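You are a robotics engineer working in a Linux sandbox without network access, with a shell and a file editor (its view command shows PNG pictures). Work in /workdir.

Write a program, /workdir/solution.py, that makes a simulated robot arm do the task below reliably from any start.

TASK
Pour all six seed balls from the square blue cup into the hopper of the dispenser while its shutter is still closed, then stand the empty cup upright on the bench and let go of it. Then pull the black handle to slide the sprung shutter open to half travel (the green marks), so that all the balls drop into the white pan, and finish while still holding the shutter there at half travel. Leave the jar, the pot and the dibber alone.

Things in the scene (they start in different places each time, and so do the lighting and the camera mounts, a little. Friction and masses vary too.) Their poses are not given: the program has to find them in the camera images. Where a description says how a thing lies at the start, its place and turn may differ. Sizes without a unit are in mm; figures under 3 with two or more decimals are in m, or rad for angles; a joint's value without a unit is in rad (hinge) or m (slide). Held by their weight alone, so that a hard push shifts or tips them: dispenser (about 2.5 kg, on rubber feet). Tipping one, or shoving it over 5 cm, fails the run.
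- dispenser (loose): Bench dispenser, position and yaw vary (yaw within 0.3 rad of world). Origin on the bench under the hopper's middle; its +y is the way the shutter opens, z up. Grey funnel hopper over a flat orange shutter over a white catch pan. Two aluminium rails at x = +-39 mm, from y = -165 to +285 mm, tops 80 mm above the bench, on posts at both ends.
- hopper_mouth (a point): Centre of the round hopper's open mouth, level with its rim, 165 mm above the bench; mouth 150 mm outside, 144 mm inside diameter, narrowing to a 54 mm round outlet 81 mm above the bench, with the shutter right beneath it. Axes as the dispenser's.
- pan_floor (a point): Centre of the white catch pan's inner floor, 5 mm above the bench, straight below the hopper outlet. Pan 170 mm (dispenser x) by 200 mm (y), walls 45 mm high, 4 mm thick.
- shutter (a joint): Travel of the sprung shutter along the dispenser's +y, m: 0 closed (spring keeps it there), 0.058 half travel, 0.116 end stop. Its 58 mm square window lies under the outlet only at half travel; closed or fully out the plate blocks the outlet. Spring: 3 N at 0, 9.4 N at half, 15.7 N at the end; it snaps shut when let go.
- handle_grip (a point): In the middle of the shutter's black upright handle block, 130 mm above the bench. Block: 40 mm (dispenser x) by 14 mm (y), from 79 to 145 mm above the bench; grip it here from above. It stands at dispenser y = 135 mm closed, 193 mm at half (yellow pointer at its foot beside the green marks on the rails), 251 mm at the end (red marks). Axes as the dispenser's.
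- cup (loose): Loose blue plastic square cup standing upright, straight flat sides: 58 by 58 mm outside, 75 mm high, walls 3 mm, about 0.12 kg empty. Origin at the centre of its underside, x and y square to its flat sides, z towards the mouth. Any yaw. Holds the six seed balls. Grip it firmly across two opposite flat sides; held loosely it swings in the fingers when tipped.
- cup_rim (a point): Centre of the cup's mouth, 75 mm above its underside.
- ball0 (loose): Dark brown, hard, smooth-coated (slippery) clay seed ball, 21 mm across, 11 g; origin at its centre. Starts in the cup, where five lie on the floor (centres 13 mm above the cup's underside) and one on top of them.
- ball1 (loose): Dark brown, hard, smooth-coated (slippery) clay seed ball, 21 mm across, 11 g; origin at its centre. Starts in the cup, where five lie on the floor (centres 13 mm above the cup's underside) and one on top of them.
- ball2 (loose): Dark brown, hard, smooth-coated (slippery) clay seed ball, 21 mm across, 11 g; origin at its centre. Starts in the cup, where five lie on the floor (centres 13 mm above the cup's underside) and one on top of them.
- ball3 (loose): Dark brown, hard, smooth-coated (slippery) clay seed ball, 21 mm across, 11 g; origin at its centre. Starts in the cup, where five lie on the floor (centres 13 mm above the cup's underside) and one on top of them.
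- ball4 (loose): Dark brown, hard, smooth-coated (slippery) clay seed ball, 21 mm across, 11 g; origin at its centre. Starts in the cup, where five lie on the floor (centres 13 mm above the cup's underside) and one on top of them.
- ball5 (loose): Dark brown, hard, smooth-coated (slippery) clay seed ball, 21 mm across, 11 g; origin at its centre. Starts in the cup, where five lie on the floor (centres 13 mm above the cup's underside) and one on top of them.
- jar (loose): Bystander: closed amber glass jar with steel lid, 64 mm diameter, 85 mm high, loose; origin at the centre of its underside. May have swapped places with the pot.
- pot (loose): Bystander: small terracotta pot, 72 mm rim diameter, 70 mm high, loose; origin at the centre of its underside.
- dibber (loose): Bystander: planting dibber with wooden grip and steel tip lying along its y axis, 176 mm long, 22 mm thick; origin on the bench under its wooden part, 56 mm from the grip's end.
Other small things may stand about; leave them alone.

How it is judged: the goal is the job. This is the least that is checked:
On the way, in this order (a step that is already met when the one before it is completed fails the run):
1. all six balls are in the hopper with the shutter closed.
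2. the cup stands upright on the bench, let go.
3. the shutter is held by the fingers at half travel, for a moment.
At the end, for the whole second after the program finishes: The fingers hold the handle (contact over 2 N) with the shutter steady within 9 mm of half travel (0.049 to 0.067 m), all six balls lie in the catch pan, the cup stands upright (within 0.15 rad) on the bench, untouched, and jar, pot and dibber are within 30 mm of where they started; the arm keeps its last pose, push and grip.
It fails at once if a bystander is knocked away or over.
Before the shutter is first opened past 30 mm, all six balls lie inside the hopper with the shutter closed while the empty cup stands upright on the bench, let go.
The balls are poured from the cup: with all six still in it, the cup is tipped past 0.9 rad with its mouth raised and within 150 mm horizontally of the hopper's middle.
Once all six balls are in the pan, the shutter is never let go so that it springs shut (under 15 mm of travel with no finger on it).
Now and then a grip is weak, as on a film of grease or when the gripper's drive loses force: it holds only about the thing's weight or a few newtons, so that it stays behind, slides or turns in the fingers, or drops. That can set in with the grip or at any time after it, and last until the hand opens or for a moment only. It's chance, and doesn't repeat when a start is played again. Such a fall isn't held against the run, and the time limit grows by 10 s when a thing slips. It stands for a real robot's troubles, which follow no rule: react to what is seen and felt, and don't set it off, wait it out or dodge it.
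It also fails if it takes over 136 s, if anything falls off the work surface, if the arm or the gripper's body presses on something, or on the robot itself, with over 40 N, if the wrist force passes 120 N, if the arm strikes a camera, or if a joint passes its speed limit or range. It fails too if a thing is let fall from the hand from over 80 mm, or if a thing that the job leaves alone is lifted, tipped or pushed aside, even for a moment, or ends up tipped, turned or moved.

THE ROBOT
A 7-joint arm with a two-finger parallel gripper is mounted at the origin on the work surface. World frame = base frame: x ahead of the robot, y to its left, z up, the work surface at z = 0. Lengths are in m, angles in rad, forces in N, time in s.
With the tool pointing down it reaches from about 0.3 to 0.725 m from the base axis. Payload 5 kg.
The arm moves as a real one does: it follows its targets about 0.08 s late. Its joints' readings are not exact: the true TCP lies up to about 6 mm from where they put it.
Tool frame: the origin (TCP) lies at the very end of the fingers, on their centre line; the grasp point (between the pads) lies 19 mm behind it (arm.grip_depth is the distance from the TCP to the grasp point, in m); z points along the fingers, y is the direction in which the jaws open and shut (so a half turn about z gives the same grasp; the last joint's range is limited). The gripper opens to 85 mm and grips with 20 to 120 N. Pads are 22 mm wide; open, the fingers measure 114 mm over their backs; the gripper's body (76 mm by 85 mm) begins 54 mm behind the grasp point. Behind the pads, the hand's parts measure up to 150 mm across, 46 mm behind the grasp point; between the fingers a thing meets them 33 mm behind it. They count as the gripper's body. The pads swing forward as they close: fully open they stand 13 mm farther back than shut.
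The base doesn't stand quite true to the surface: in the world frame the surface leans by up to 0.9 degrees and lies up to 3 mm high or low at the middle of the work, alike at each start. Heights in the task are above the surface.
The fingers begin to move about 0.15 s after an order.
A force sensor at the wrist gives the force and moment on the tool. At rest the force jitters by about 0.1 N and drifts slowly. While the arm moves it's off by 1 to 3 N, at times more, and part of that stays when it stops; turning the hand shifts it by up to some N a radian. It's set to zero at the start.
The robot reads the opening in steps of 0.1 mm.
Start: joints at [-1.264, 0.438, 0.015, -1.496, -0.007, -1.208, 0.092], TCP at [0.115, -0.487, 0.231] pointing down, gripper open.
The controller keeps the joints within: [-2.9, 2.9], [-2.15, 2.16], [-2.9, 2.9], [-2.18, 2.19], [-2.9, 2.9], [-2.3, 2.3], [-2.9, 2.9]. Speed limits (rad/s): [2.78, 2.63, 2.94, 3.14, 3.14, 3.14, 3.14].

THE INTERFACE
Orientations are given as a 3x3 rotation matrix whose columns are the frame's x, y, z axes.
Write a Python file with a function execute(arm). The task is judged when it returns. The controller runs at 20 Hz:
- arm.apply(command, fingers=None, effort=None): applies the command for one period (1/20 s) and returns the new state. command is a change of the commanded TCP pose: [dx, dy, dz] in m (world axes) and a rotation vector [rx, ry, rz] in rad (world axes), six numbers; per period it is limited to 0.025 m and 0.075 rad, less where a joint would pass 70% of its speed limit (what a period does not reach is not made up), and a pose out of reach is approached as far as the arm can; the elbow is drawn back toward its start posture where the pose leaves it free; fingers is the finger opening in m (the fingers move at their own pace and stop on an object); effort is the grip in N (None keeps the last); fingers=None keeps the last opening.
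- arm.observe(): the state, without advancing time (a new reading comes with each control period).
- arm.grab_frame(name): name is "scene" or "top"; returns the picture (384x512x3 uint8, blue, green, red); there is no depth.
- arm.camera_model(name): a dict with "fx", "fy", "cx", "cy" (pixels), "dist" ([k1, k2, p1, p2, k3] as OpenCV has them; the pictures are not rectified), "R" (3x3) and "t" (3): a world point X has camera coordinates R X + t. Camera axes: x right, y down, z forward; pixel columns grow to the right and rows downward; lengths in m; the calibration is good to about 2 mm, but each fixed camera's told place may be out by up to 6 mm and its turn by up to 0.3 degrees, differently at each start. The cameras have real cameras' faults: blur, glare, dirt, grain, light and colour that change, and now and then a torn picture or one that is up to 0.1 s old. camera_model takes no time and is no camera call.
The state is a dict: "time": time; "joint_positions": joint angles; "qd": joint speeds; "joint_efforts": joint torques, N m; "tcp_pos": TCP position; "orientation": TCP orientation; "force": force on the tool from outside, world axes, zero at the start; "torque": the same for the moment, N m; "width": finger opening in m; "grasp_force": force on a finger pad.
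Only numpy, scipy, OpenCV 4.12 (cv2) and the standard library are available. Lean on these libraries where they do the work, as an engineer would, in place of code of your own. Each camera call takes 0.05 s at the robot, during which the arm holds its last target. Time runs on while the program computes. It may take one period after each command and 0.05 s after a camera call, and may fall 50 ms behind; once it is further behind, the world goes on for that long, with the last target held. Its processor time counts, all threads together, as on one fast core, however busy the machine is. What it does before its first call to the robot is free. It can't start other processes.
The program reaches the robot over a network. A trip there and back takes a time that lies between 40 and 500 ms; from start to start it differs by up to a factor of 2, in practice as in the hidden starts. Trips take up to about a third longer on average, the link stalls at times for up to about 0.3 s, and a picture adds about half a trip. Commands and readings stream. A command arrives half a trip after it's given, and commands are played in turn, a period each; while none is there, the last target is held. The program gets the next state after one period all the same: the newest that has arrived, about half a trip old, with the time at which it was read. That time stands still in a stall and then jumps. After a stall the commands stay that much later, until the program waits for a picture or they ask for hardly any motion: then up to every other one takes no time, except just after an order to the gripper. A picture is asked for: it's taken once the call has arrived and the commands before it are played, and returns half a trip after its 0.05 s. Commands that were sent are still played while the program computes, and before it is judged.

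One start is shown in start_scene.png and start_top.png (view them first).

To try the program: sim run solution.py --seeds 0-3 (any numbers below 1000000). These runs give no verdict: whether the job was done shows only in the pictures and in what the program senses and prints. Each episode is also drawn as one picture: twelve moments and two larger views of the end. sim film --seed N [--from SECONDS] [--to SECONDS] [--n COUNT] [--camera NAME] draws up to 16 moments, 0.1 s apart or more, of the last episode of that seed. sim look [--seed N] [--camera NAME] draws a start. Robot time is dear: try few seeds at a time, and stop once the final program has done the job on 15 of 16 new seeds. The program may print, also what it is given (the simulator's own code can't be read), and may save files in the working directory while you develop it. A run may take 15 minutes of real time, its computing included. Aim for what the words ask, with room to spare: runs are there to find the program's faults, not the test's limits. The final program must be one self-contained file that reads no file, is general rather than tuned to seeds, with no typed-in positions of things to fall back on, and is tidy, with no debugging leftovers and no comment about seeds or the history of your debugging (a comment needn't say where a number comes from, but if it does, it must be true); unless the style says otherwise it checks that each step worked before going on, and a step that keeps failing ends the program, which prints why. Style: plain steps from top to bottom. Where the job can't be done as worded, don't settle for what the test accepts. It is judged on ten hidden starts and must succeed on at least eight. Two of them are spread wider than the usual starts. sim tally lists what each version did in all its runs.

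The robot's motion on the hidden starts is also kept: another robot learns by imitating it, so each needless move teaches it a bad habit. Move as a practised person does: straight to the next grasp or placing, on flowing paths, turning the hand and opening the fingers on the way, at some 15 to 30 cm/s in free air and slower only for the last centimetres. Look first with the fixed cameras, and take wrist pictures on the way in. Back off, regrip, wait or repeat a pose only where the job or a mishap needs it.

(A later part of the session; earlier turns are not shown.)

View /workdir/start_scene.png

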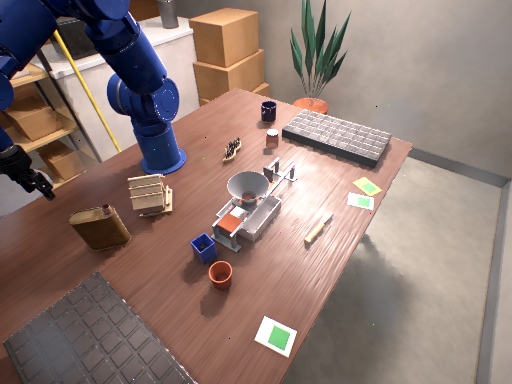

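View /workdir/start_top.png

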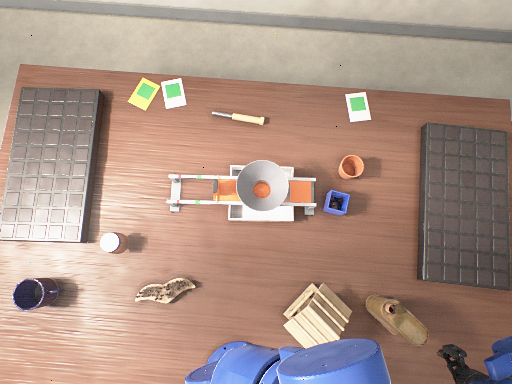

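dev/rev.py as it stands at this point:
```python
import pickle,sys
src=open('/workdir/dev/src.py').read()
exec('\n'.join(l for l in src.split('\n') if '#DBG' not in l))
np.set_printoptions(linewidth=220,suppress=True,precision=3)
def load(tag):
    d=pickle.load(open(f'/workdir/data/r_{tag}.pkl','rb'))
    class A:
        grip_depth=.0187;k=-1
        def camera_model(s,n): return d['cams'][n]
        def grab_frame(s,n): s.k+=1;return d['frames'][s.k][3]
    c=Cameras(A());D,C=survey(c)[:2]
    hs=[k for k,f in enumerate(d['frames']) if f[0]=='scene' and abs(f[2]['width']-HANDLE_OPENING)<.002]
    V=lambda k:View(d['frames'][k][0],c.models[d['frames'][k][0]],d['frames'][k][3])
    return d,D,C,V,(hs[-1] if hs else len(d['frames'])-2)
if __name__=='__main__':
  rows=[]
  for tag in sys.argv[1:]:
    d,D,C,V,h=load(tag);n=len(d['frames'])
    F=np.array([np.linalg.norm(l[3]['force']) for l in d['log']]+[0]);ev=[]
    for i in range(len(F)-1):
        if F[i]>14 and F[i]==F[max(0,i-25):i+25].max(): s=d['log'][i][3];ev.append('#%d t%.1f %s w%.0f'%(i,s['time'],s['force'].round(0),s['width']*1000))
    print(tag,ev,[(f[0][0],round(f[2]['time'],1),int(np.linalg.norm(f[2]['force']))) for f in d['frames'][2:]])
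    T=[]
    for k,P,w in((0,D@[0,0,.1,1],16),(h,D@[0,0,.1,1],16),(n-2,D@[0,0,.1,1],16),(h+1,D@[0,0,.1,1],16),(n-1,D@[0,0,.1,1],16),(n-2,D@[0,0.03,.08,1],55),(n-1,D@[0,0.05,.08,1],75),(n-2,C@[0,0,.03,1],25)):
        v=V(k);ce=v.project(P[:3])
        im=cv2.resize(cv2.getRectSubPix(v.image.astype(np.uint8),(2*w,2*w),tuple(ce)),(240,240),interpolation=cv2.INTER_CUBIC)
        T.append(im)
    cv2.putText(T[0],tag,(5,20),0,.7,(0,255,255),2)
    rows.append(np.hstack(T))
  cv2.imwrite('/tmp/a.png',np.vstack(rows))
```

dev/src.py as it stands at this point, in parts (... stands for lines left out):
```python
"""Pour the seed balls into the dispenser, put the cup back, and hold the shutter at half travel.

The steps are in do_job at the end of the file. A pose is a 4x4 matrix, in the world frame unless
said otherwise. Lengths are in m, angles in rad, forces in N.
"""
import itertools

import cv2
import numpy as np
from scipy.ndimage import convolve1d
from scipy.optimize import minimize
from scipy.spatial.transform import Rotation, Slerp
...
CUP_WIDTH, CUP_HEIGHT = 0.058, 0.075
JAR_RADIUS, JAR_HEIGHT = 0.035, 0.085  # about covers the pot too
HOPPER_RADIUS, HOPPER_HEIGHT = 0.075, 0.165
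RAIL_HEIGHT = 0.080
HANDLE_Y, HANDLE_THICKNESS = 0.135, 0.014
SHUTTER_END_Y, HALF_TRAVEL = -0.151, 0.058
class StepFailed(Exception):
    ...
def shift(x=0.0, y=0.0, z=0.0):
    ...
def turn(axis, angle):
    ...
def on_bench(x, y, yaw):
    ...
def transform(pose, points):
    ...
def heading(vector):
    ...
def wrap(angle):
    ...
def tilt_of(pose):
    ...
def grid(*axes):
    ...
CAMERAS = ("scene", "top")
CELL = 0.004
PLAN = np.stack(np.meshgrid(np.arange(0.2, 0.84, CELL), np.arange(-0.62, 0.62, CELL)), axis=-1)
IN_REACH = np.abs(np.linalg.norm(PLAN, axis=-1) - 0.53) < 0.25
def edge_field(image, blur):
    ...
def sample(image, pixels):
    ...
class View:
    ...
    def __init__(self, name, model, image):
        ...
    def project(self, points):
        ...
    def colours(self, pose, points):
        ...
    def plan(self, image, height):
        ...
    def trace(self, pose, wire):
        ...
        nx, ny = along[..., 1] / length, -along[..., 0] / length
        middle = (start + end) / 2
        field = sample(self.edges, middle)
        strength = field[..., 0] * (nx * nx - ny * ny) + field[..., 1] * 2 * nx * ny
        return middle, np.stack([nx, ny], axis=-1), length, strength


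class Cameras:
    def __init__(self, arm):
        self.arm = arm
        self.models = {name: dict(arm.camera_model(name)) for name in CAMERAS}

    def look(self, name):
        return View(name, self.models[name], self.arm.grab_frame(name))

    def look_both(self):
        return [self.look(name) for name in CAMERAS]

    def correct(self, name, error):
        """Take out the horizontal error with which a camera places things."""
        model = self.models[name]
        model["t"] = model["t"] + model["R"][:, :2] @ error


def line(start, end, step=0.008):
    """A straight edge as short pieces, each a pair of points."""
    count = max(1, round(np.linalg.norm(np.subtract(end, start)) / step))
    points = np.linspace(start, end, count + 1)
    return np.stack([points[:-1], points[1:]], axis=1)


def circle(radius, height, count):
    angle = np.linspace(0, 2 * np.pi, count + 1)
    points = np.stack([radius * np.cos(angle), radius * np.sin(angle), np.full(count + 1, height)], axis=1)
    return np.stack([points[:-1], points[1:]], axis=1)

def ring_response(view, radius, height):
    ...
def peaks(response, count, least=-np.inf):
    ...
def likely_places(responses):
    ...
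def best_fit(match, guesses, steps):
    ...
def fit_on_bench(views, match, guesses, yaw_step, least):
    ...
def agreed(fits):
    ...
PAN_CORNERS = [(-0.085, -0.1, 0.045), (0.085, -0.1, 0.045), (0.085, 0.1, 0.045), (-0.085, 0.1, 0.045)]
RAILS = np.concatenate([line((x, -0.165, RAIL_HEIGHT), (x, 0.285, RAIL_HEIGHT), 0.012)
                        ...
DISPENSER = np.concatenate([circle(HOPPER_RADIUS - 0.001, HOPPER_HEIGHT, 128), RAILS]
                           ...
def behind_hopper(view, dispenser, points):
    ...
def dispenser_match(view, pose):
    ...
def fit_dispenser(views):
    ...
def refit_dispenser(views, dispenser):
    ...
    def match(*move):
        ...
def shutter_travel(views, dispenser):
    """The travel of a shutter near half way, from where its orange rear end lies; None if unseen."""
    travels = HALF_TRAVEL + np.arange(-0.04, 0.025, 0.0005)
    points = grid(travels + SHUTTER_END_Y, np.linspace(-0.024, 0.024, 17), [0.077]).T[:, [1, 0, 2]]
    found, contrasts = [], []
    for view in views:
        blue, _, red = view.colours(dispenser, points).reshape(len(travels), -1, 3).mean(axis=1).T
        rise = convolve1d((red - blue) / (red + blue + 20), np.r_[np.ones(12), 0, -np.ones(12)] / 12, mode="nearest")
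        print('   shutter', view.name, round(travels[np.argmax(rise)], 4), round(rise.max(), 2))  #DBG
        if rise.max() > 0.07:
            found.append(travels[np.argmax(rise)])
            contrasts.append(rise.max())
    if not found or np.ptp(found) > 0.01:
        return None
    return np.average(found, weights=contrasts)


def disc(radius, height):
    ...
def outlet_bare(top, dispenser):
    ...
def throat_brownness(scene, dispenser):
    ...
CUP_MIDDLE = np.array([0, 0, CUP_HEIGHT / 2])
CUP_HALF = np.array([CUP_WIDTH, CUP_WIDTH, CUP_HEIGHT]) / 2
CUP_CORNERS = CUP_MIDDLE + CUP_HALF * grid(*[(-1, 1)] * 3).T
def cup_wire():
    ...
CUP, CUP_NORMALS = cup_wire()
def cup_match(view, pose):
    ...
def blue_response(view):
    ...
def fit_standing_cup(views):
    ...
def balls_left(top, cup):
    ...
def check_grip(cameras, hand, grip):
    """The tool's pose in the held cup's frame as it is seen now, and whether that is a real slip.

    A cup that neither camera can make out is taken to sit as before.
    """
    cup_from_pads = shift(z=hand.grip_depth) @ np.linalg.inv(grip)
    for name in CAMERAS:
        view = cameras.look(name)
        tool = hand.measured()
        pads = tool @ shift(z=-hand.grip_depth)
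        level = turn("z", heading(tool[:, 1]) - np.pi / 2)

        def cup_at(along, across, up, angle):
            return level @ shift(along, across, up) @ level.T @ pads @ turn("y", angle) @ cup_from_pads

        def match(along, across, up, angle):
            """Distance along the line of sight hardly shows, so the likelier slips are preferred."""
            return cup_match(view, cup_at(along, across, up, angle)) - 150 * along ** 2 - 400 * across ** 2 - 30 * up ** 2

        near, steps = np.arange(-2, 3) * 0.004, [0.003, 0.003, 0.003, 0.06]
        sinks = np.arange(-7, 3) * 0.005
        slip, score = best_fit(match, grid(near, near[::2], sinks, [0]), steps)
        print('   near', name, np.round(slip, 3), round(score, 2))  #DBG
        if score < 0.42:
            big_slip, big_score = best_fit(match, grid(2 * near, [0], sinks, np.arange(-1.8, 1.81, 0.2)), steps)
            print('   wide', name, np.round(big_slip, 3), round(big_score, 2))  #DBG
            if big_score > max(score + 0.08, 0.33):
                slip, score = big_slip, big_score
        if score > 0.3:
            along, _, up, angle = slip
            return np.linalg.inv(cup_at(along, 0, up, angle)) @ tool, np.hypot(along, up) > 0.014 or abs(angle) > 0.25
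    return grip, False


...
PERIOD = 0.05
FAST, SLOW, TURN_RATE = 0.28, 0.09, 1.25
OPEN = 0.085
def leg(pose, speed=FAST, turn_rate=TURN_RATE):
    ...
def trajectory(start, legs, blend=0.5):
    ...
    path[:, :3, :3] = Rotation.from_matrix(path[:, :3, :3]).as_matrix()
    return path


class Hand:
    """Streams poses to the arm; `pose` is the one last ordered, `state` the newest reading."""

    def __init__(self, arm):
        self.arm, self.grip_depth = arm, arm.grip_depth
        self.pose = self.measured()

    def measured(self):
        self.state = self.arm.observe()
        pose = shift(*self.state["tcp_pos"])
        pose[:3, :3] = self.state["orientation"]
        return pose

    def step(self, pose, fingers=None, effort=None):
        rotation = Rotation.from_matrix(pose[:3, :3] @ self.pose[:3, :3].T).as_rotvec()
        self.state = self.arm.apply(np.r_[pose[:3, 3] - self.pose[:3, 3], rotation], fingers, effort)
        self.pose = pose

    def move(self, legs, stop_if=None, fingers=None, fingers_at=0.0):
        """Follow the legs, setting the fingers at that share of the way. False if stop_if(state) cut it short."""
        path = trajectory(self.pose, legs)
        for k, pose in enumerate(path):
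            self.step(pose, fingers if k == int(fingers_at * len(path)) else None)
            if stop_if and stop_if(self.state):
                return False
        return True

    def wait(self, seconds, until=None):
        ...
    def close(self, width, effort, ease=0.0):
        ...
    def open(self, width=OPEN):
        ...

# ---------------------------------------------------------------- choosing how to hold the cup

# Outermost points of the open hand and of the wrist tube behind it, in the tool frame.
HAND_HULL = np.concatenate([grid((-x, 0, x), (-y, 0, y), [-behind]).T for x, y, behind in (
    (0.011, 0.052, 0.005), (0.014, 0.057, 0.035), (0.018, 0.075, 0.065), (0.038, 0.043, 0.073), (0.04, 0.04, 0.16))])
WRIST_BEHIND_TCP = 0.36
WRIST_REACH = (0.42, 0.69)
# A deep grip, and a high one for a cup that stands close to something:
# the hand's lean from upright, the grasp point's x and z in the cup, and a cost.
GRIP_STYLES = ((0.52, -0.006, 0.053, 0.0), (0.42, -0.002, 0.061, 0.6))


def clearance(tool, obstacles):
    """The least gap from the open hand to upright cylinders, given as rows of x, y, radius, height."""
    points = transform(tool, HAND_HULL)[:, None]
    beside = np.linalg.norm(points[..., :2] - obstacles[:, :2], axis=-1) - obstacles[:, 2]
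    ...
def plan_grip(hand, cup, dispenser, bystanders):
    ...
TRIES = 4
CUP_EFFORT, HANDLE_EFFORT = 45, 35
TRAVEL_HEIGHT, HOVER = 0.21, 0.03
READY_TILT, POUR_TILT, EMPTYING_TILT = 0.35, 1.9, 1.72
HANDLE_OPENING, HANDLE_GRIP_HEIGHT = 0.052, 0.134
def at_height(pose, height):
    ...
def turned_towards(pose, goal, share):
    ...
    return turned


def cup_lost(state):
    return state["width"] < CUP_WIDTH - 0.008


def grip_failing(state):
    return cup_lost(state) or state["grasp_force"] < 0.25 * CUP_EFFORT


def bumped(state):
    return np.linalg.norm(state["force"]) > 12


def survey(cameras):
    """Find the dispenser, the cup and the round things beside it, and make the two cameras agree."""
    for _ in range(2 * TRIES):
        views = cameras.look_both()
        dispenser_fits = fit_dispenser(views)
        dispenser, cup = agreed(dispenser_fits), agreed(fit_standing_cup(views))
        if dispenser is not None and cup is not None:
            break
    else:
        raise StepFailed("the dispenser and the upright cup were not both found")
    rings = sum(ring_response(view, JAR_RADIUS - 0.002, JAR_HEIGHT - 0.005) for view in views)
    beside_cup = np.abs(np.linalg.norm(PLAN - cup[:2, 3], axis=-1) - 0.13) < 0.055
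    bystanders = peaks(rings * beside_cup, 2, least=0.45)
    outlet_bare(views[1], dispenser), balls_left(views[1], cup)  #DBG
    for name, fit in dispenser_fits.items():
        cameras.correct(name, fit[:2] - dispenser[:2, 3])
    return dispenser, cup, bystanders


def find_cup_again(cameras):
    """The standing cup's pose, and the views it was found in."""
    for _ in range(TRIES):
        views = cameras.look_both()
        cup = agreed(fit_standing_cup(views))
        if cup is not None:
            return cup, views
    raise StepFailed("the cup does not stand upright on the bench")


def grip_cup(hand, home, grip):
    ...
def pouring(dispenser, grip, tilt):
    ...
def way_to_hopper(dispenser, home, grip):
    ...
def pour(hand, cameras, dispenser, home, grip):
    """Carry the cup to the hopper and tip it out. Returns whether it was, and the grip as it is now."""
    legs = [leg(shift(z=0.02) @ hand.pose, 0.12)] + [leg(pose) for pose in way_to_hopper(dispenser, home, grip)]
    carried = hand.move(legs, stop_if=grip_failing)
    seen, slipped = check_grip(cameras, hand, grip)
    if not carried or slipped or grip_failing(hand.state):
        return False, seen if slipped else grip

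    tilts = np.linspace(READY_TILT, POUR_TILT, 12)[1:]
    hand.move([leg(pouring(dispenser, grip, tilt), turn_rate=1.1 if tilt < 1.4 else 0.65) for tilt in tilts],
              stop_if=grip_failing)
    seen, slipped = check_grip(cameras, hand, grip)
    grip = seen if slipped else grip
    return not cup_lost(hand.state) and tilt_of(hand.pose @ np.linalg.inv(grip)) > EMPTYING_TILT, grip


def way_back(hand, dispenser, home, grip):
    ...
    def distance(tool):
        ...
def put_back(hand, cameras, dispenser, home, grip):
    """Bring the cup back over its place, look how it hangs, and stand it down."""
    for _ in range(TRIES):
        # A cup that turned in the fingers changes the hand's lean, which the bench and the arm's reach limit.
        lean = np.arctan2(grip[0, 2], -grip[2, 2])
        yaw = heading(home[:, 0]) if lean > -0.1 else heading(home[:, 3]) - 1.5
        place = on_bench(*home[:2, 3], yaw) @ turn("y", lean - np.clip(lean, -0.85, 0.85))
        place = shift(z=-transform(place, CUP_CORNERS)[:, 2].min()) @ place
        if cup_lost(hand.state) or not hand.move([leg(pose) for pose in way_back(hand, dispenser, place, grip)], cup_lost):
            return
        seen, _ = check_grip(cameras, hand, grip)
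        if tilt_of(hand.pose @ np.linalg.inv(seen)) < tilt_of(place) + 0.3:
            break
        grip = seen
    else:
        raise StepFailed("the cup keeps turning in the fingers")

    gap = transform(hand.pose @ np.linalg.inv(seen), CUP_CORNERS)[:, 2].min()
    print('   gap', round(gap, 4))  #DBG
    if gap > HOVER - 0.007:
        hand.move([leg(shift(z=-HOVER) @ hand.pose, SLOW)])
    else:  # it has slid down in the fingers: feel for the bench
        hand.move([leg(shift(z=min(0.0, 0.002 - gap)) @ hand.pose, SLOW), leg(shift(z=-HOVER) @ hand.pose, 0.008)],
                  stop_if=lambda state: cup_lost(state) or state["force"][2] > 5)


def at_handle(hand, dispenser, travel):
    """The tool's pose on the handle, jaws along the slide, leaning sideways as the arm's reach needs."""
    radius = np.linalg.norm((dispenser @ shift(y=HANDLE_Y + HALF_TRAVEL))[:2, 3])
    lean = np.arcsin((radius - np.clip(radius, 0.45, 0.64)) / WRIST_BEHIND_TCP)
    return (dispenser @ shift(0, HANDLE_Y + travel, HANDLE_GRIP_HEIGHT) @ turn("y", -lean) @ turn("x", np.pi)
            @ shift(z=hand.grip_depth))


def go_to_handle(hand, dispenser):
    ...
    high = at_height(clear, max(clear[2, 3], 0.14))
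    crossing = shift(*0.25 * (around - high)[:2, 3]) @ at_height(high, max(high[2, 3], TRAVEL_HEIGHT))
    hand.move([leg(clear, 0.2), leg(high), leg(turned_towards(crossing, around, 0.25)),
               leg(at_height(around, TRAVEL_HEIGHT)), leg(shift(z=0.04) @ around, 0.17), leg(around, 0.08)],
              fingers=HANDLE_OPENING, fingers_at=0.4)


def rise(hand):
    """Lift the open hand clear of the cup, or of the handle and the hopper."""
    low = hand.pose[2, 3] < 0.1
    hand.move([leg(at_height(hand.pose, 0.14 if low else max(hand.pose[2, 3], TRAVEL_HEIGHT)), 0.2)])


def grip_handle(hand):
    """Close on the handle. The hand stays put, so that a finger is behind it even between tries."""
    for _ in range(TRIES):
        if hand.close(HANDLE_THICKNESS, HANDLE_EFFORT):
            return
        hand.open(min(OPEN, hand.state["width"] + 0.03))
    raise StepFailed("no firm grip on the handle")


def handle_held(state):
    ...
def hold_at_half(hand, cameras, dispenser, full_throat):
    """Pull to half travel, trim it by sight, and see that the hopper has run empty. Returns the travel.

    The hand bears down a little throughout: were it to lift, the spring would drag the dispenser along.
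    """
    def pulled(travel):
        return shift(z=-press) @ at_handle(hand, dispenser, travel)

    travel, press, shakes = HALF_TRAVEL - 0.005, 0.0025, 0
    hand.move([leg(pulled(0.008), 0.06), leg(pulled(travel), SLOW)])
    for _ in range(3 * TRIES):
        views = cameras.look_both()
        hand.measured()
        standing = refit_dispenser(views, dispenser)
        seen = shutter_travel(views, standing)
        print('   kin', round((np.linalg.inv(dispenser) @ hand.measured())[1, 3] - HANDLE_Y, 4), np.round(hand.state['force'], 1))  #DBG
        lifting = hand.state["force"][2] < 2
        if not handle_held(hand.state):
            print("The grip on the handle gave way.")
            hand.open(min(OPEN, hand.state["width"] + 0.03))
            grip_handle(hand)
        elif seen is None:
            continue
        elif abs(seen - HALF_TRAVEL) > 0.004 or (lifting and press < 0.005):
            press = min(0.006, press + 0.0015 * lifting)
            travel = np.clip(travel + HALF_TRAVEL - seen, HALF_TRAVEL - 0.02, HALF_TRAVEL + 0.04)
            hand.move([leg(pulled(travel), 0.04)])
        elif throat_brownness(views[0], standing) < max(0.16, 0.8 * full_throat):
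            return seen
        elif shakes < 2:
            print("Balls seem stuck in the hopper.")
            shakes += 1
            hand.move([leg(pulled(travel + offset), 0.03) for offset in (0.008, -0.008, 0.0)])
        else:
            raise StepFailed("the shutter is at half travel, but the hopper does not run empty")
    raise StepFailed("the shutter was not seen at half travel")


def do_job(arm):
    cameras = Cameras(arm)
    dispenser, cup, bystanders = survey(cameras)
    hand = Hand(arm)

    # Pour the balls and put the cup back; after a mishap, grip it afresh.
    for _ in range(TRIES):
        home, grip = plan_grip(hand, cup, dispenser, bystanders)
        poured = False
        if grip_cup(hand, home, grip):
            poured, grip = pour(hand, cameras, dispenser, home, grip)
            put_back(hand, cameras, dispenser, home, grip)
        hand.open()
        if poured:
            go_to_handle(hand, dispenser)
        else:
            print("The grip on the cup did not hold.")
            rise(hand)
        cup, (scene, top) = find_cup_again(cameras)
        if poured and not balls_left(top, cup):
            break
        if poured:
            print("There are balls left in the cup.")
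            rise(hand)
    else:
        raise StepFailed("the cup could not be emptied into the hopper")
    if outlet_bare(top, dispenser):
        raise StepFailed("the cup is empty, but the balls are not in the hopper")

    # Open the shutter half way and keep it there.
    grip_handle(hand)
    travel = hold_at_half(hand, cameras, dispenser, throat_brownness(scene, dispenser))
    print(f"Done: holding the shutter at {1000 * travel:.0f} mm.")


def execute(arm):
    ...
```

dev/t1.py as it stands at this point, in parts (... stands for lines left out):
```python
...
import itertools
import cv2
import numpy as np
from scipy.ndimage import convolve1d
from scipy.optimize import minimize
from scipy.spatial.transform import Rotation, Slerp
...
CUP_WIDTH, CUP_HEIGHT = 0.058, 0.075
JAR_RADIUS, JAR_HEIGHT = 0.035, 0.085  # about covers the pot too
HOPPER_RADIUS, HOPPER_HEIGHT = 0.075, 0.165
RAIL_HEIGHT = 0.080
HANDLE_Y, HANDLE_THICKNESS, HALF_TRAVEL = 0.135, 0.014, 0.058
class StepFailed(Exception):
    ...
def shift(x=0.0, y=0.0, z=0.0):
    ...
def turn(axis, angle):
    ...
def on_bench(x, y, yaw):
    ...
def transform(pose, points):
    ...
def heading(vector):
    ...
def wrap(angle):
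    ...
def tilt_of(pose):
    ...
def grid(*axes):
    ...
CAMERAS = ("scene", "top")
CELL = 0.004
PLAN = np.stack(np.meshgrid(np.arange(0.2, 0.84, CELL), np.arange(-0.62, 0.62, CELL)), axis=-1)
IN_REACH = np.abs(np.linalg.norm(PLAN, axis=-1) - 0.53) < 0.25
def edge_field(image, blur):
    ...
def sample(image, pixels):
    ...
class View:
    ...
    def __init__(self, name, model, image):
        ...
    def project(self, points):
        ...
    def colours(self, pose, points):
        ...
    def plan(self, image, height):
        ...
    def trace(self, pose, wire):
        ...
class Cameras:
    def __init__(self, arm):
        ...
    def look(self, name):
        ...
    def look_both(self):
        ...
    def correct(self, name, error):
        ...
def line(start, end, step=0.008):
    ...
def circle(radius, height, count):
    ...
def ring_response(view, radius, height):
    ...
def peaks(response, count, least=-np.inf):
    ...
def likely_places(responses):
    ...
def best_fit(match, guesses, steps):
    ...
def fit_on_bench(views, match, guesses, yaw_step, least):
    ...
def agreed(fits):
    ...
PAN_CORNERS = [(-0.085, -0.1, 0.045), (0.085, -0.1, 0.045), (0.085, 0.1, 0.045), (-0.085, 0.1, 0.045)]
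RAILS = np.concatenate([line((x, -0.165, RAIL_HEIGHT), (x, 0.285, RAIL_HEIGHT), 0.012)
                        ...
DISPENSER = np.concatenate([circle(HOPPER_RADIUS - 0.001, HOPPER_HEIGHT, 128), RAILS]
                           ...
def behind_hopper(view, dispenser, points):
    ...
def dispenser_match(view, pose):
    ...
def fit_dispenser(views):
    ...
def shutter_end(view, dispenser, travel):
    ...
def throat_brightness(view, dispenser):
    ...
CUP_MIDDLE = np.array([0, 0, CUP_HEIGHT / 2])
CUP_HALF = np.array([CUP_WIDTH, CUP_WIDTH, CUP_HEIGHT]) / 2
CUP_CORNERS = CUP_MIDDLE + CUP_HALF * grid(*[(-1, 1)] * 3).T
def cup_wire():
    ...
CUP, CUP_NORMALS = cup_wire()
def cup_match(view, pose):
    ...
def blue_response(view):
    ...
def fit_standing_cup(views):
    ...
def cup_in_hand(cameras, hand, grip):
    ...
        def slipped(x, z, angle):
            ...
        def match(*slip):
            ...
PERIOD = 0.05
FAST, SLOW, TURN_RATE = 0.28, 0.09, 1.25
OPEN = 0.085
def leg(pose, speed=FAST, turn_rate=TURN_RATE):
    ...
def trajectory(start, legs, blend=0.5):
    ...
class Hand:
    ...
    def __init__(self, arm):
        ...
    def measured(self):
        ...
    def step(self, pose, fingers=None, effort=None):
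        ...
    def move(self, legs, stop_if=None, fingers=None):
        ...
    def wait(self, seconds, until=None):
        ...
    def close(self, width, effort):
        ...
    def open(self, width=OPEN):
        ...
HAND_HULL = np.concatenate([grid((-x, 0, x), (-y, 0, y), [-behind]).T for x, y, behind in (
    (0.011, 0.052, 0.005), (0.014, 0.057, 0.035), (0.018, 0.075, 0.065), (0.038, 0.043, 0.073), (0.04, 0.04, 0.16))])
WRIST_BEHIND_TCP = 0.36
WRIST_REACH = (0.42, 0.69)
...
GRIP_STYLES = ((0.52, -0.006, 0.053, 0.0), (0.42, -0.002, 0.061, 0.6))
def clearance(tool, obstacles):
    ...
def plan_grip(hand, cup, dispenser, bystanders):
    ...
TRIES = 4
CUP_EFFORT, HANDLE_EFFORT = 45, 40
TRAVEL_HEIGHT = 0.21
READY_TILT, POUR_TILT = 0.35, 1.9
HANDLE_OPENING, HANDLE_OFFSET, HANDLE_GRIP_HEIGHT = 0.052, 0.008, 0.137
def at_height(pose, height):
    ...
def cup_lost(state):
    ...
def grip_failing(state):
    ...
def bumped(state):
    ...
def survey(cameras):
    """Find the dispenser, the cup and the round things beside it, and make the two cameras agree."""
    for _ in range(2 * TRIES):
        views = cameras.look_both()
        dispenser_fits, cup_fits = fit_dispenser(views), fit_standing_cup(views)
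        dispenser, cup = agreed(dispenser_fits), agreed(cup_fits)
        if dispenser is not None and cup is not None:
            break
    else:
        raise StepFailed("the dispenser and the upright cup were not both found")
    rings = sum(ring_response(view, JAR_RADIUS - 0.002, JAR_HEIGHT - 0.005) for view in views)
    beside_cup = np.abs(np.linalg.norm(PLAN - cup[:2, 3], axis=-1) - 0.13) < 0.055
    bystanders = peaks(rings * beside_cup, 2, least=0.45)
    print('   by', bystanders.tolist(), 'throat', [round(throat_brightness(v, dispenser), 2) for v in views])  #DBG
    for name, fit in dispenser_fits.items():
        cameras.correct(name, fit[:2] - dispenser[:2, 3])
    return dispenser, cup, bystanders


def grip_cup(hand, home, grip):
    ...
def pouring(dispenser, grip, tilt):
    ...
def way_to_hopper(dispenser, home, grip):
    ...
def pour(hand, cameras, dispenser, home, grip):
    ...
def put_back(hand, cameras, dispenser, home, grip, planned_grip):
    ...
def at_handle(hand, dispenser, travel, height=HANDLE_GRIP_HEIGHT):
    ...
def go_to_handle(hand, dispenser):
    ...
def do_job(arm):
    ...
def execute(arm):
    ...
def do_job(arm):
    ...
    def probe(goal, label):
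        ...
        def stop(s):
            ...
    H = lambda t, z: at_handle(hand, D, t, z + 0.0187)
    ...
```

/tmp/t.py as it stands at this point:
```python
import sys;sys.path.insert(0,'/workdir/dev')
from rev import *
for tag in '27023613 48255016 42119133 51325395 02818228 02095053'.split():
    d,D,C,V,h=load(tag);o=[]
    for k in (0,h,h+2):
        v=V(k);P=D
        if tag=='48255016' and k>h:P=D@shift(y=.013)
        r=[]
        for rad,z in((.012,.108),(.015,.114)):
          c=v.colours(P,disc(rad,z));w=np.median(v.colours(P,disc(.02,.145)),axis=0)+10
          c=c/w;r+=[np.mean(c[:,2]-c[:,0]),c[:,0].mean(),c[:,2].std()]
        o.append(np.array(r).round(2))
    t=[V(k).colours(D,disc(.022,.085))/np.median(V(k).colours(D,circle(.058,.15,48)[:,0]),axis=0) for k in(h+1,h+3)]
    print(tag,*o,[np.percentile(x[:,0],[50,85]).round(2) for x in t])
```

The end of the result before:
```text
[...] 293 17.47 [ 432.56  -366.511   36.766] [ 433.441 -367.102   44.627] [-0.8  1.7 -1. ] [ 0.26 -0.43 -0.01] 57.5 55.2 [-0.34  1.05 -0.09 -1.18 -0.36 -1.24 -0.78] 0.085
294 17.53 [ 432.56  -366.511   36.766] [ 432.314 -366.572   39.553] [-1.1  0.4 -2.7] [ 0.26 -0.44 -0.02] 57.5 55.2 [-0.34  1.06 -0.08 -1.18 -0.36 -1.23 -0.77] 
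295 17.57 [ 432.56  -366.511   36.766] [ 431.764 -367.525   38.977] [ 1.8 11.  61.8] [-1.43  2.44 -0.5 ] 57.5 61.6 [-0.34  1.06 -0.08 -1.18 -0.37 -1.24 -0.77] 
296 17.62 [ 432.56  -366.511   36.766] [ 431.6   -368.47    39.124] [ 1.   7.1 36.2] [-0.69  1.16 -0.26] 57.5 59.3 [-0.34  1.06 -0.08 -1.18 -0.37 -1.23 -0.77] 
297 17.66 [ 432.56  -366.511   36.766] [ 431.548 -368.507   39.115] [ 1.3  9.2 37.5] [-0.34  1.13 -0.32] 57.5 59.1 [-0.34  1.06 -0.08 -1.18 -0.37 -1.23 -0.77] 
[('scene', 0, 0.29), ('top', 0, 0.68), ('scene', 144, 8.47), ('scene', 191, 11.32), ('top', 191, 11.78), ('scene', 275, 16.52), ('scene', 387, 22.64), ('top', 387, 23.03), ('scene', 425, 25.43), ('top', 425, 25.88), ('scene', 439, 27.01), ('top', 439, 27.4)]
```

```bash
cd /workdir; python3 - <<'E'
s=open('dev/src.py').read()
def cut(a,b,new):
    global s
    i=s.index(a);j=s.index(b,i) if b else len(s);s=s[:i]+new+s[j:]
def rep(a,b):
    global s
    assert s.count(a)==1,a
    s=s.replace(a,b)
cut('class Cameras','def line(','''class Cameras:
    """Takes pictures, correcting each camera by its error at the landmark nearest to the place of interest."""

    def __init__(self, arm):
        self.arm = arm
        self.landmarks = {name: [] for name in CAMERAS}

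    def add_landmark(self, pose, fits):
        for name, fit in fits.items():
            self.landmarks[name].append((pose[:2, 3], fit[:2] - pose[:2, 3]))

    def look(self, name, at=None):
        model = dict(self.arm.camera_model(name))
        if at is not None and self.landmarks[name]:
            _, error = min(self.landmarks[name], key=lambda landmark: np.linalg.norm(landmark[0] - at[:2, 3]))
            model["t"] = model["t"] + model["R"][:, :2] @ error
        return View(name, model, self.arm.grab_frame(name))

    def look_both(self, at=None):
        return [self.look(name, at) for name in CAMERAS]


''')
rep("view = cameras.look(name)\n","view = cameras.look(name, at=hand.pose)\n")
rep('''        dispenser_fits = fit_dispenser(views)
        dispenser, cup = agreed(dispenser_fits), agreed(fit_standing_cup(views))
''','''        dispenser_fits, cup_fits = fit_dispenser(views), fit_standing_cup(views)
        dispenser, cup = agreed(dispenser_fits), agreed(cup_fits)
''')
rep('''    for name, fit in dispenser_fits.items():
        cameras.correct(name, fit[:2] - dispenser[:2, 3])
''','''    cameras.add_landmark(dispenser, dispenser_fits)
    cameras.add_landmark(cup, cup_fits)
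''')
rep('''def find_cup_again(cameras):''','''def find_cup_again(cameras, at):''')
rep('''        views = cameras.look_both()
        cup = agreed(fit_standing_cup(views))''','''        views = cameras.look_both(at)
        cup = agreed(fit_standing_cup(views))''')
rep("find_cup_again(cameras)\n","find_cup_again(cameras, dispenser if poured else home)\n")
rep('''        views = cameras.look_both()
        hand.measured()
''','''        views = cameras.look_both(dispenser)
        state = hand.read()
''')
rep('''lifting = hand.state["force"][2] < 2
        if not handle_held(hand.state):''','''lifting = state["force"][2] < 2
        if not handle_held(state):''')
rep('''            print("The grip on the handle gave way.")
            hand.open(min(OPEN, hand.state["width"] + 0.03))''','''            print("The grip on the handle gave way.")
            hand.open(min(OPEN, state["width"] + 0.03))''')
cut('    def __init__(self, arm):\n        self.arm, self.grip_depth','    def move(self','''    def __init__(self, arm):
        self.arm, self.grip_depth = arm, arm.grip_depth
        self.pose = self.measured()

    def read(self):
        self.state = self.arm.observe()
        return self.state

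    def measured(self):
        pose = shift(*self.read()["tcp_pos"])
        pose[:3, :3] = self.state["orientation"]
        return pose

    def step(self, pose, fingers=None, effort=None):
        rotation = Rotation.from_matrix(pose[:3, :3] @ self.pose[:3, :3].T).as_rotvec()
        self.state = self.arm.apply(np.r_[pose[:3, 3] - self.pose[:3, 3], rotation], fingers, effort)
        self.pose = pose

''')
cut('def grip_failing','def bumped','''def grip_weak(state):
    return cup_lost(state) or state["grasp_force"] < 0.3 * CUP_EFFORT


def grip_watch():
    """A stop condition: the cup is gone, or the grip has been weak for more than a moment."""
    recent = collections.deque([False], maxlen=10)

    def failing(state):
        recent.append(grip_weak(state))
        return cup_lost(state) or all(recent)

    return failing


''')
s=s.replace("stop_if=grip_failing","stop_if=grip_watch()").replace("grip_failing(hand.state)","grip_weak(hand.state)").replace("import itertools","import collections\nimport itertools")
cut('''    if gap > HOVER - 0.007:''','def at_handle','''    if gap > HOVER - 0.009:
        down = min(gap, HOVER - 0.002)
        hand.move([leg(shift(z=0.006 - down) @ hand.pose, SLOW), leg(shift(z=-down) @ hand.pose, 0.03)])
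    else:  # it has slid down in the fingers: feel for the bench
        hand.move([leg(shift(z=min(0.0, 0.007 - gap)) @ hand.pose, SLOW), leg(shift(z=-HOVER) @ hand.pose, 0.007)],
                  stop_if=lambda state: cup_lost(state) or state["force"][2] > 4)


''')
cut('def rise(hand)','def grip_handle','''def stand_back(hand, dispenser):
    """Lift the open hand clear, and towards the hopper so that it does not hide the cup."""
    clear = shift(z=0.07) @ hand.pose
    across = (dispenser - hand.pose)[:2, 3]
    aside = shift(*0.06 * across / max(np.linalg.norm(across), 0.2)) @ at_height(clear, max(clear[2, 3], TRAVEL_HEIGHT))
    hand.move([leg(clear, 0.2), leg(aside)])


''')
s=s.replace("rise(hand)","stand_back(hand, dispenser)")
rep('''    travel, press, shakes = HALF_TRAVEL - 0.005, 0.0025, 0
''','''    radius = np.linalg.norm(hand.pose[:2, 3])
    press = np.interp(radius, (0.42, 0.72), (0.001, 0.004))  # the arm is softer farther out
    travel, shakes = HALF_TRAVEL - 0.005, 0
''')
rep('''        elif abs(seen - HALF_TRAVEL) > 0.004 or (lifting and press < 0.005):
            press = min(0.006, press + 0.0015 * lifting)''','''        elif abs(seen - HALF_TRAVEL) > 0.004 or (lifting and press < 0.006):
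            press = min(0.006, press + 0.001 * lifting)''')
cut("    found, contrasts = [], []","def disc(",'''    found, contrasts = np.zeros((2, len(views)))
    for k, view in enumerate(views):
        blue, _, red = view.colours(dispenser, points).reshape(len(travels), -1, 3).mean(axis=1).T
        rise = convolve1d((red - blue) / (red + blue + 20), np.r_[np.ones(12), 0, -np.ones(12)] / 12, mode="nearest")
        found[k], contrasts[k] = travels[np.argmax(rise)], rise.max()
        print('   shutter', view.name, round(travels[np.argmax(rise)], 4), round(rise.max(), 2))  #DBG
    clear = contrasts > max(0.08, 0.45 * contrasts.max())
    if not clear.any() or np.ptp(found[clear]) > 0.01:
        return None
    return np.average(found[clear], weights=contrasts[clear])


''')
rep("WRIST_REACH = (0.42, 0.69)","WRIST_REACH = (0.42, 0.70)")
rep("(0.42, -0.002, 0.061, 0.6)","(0.42, -0.002, 0.061, 1.0)")
open('dev/src.py','w').write(s)
t=open('dev/rev.py').read()
t=t.replace("V=lambda k:View(d['frames'][k][0],c.models[d['frames'][k][0]],d['frames'][k][3])","def V(k,at=D):\n        c.arm.k=k-1;return c.look(d['frames'][k][0],at)\n    V.c=c").replace("        def camera_model","        def observe(s): return d['frames'][s.k][2]\n        def camera_model")
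open('dev/rev.py','w').write(t)
E
cat > /tmp/t.py <<'E'
import sys;sys.path.insert(0,'/workdir/dev')
from rev import *
for tag,ks in (('27023613',[2,3,5]),('48255016',[2,3,4]),('28248329',[2,3]),('48675595',[2,3,4]),('22843742',[2,3,5]),('22826853',[2,3,4]),('51325395',[2,3,4]),('42119133',[2,3,4])):
    d,D,C,V,h=load(tag);c=V.c;c.arm.k=-1;c.landmarks={n:[] for n in CAMERAS};D,C,B=survey(c);hand=Hand(c.arm);home,grip=plan_grip(hand,C,D,B)
    if tag=='28248329': grip=shift(-.002,0,.061)@turn('y',np.pi-.42)@shift(z=.0187)@turn('z',np.pi)
    o=[]
    for k in ks:
        c.arm.k=k;hand.pose=hand.measured();c.arm.k=k-1
        try: g,sl=check_grip(c,hand,grip)
        except IndexError: continue
        a,b=hand.pose@np.linalg.inv(g),hand.pose@np.linalg.inv(grip)
        o.append((round(1000*(transform(a,CUP_CORNERS)[:,2].min()-transform(b,CUP_CORNERS)[:,2].min()),1).item(),round(1000*(transform(a,CUP_MIDDLE[None])-transform(b,CUP_MIDDLE[None]))[0,2],1).item(),bool(sl)))
    print(tag,o)
E
python3 /tmp/t.py
```

```text
27023613 [(-3.3, -2.0, False), (10.7, 10.2, False), (-10.0, -9.2, False)]
48255016 [(2.5, 3.9, False), (-3.5, -3.4, False), (-1.7, -0.5, False)]
28248329 [(-12.7, -12.0, False), (-11.0, -10.0, False)]
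48675595 [(-3.8, -3.9, False), (6.9, 5.2, False), (-5.9, -8.5, False)]
22843742 [(0.9, 2.5, False), (0.0, 0.0, False), (1.6, 4.2, False)]
22826853 [(1.3, 1.8, False), (-5.0, -5.3, False), (-4.7, -3.5, False)]
51325395 [(-6.1, -5.1, False), (0.0, 0.0, False), (-8.6, -8.9, False)]
42119133 [(3.2, 3.9, False), (1.7, 2.1, False), (0.2, 1.0, False)]
```

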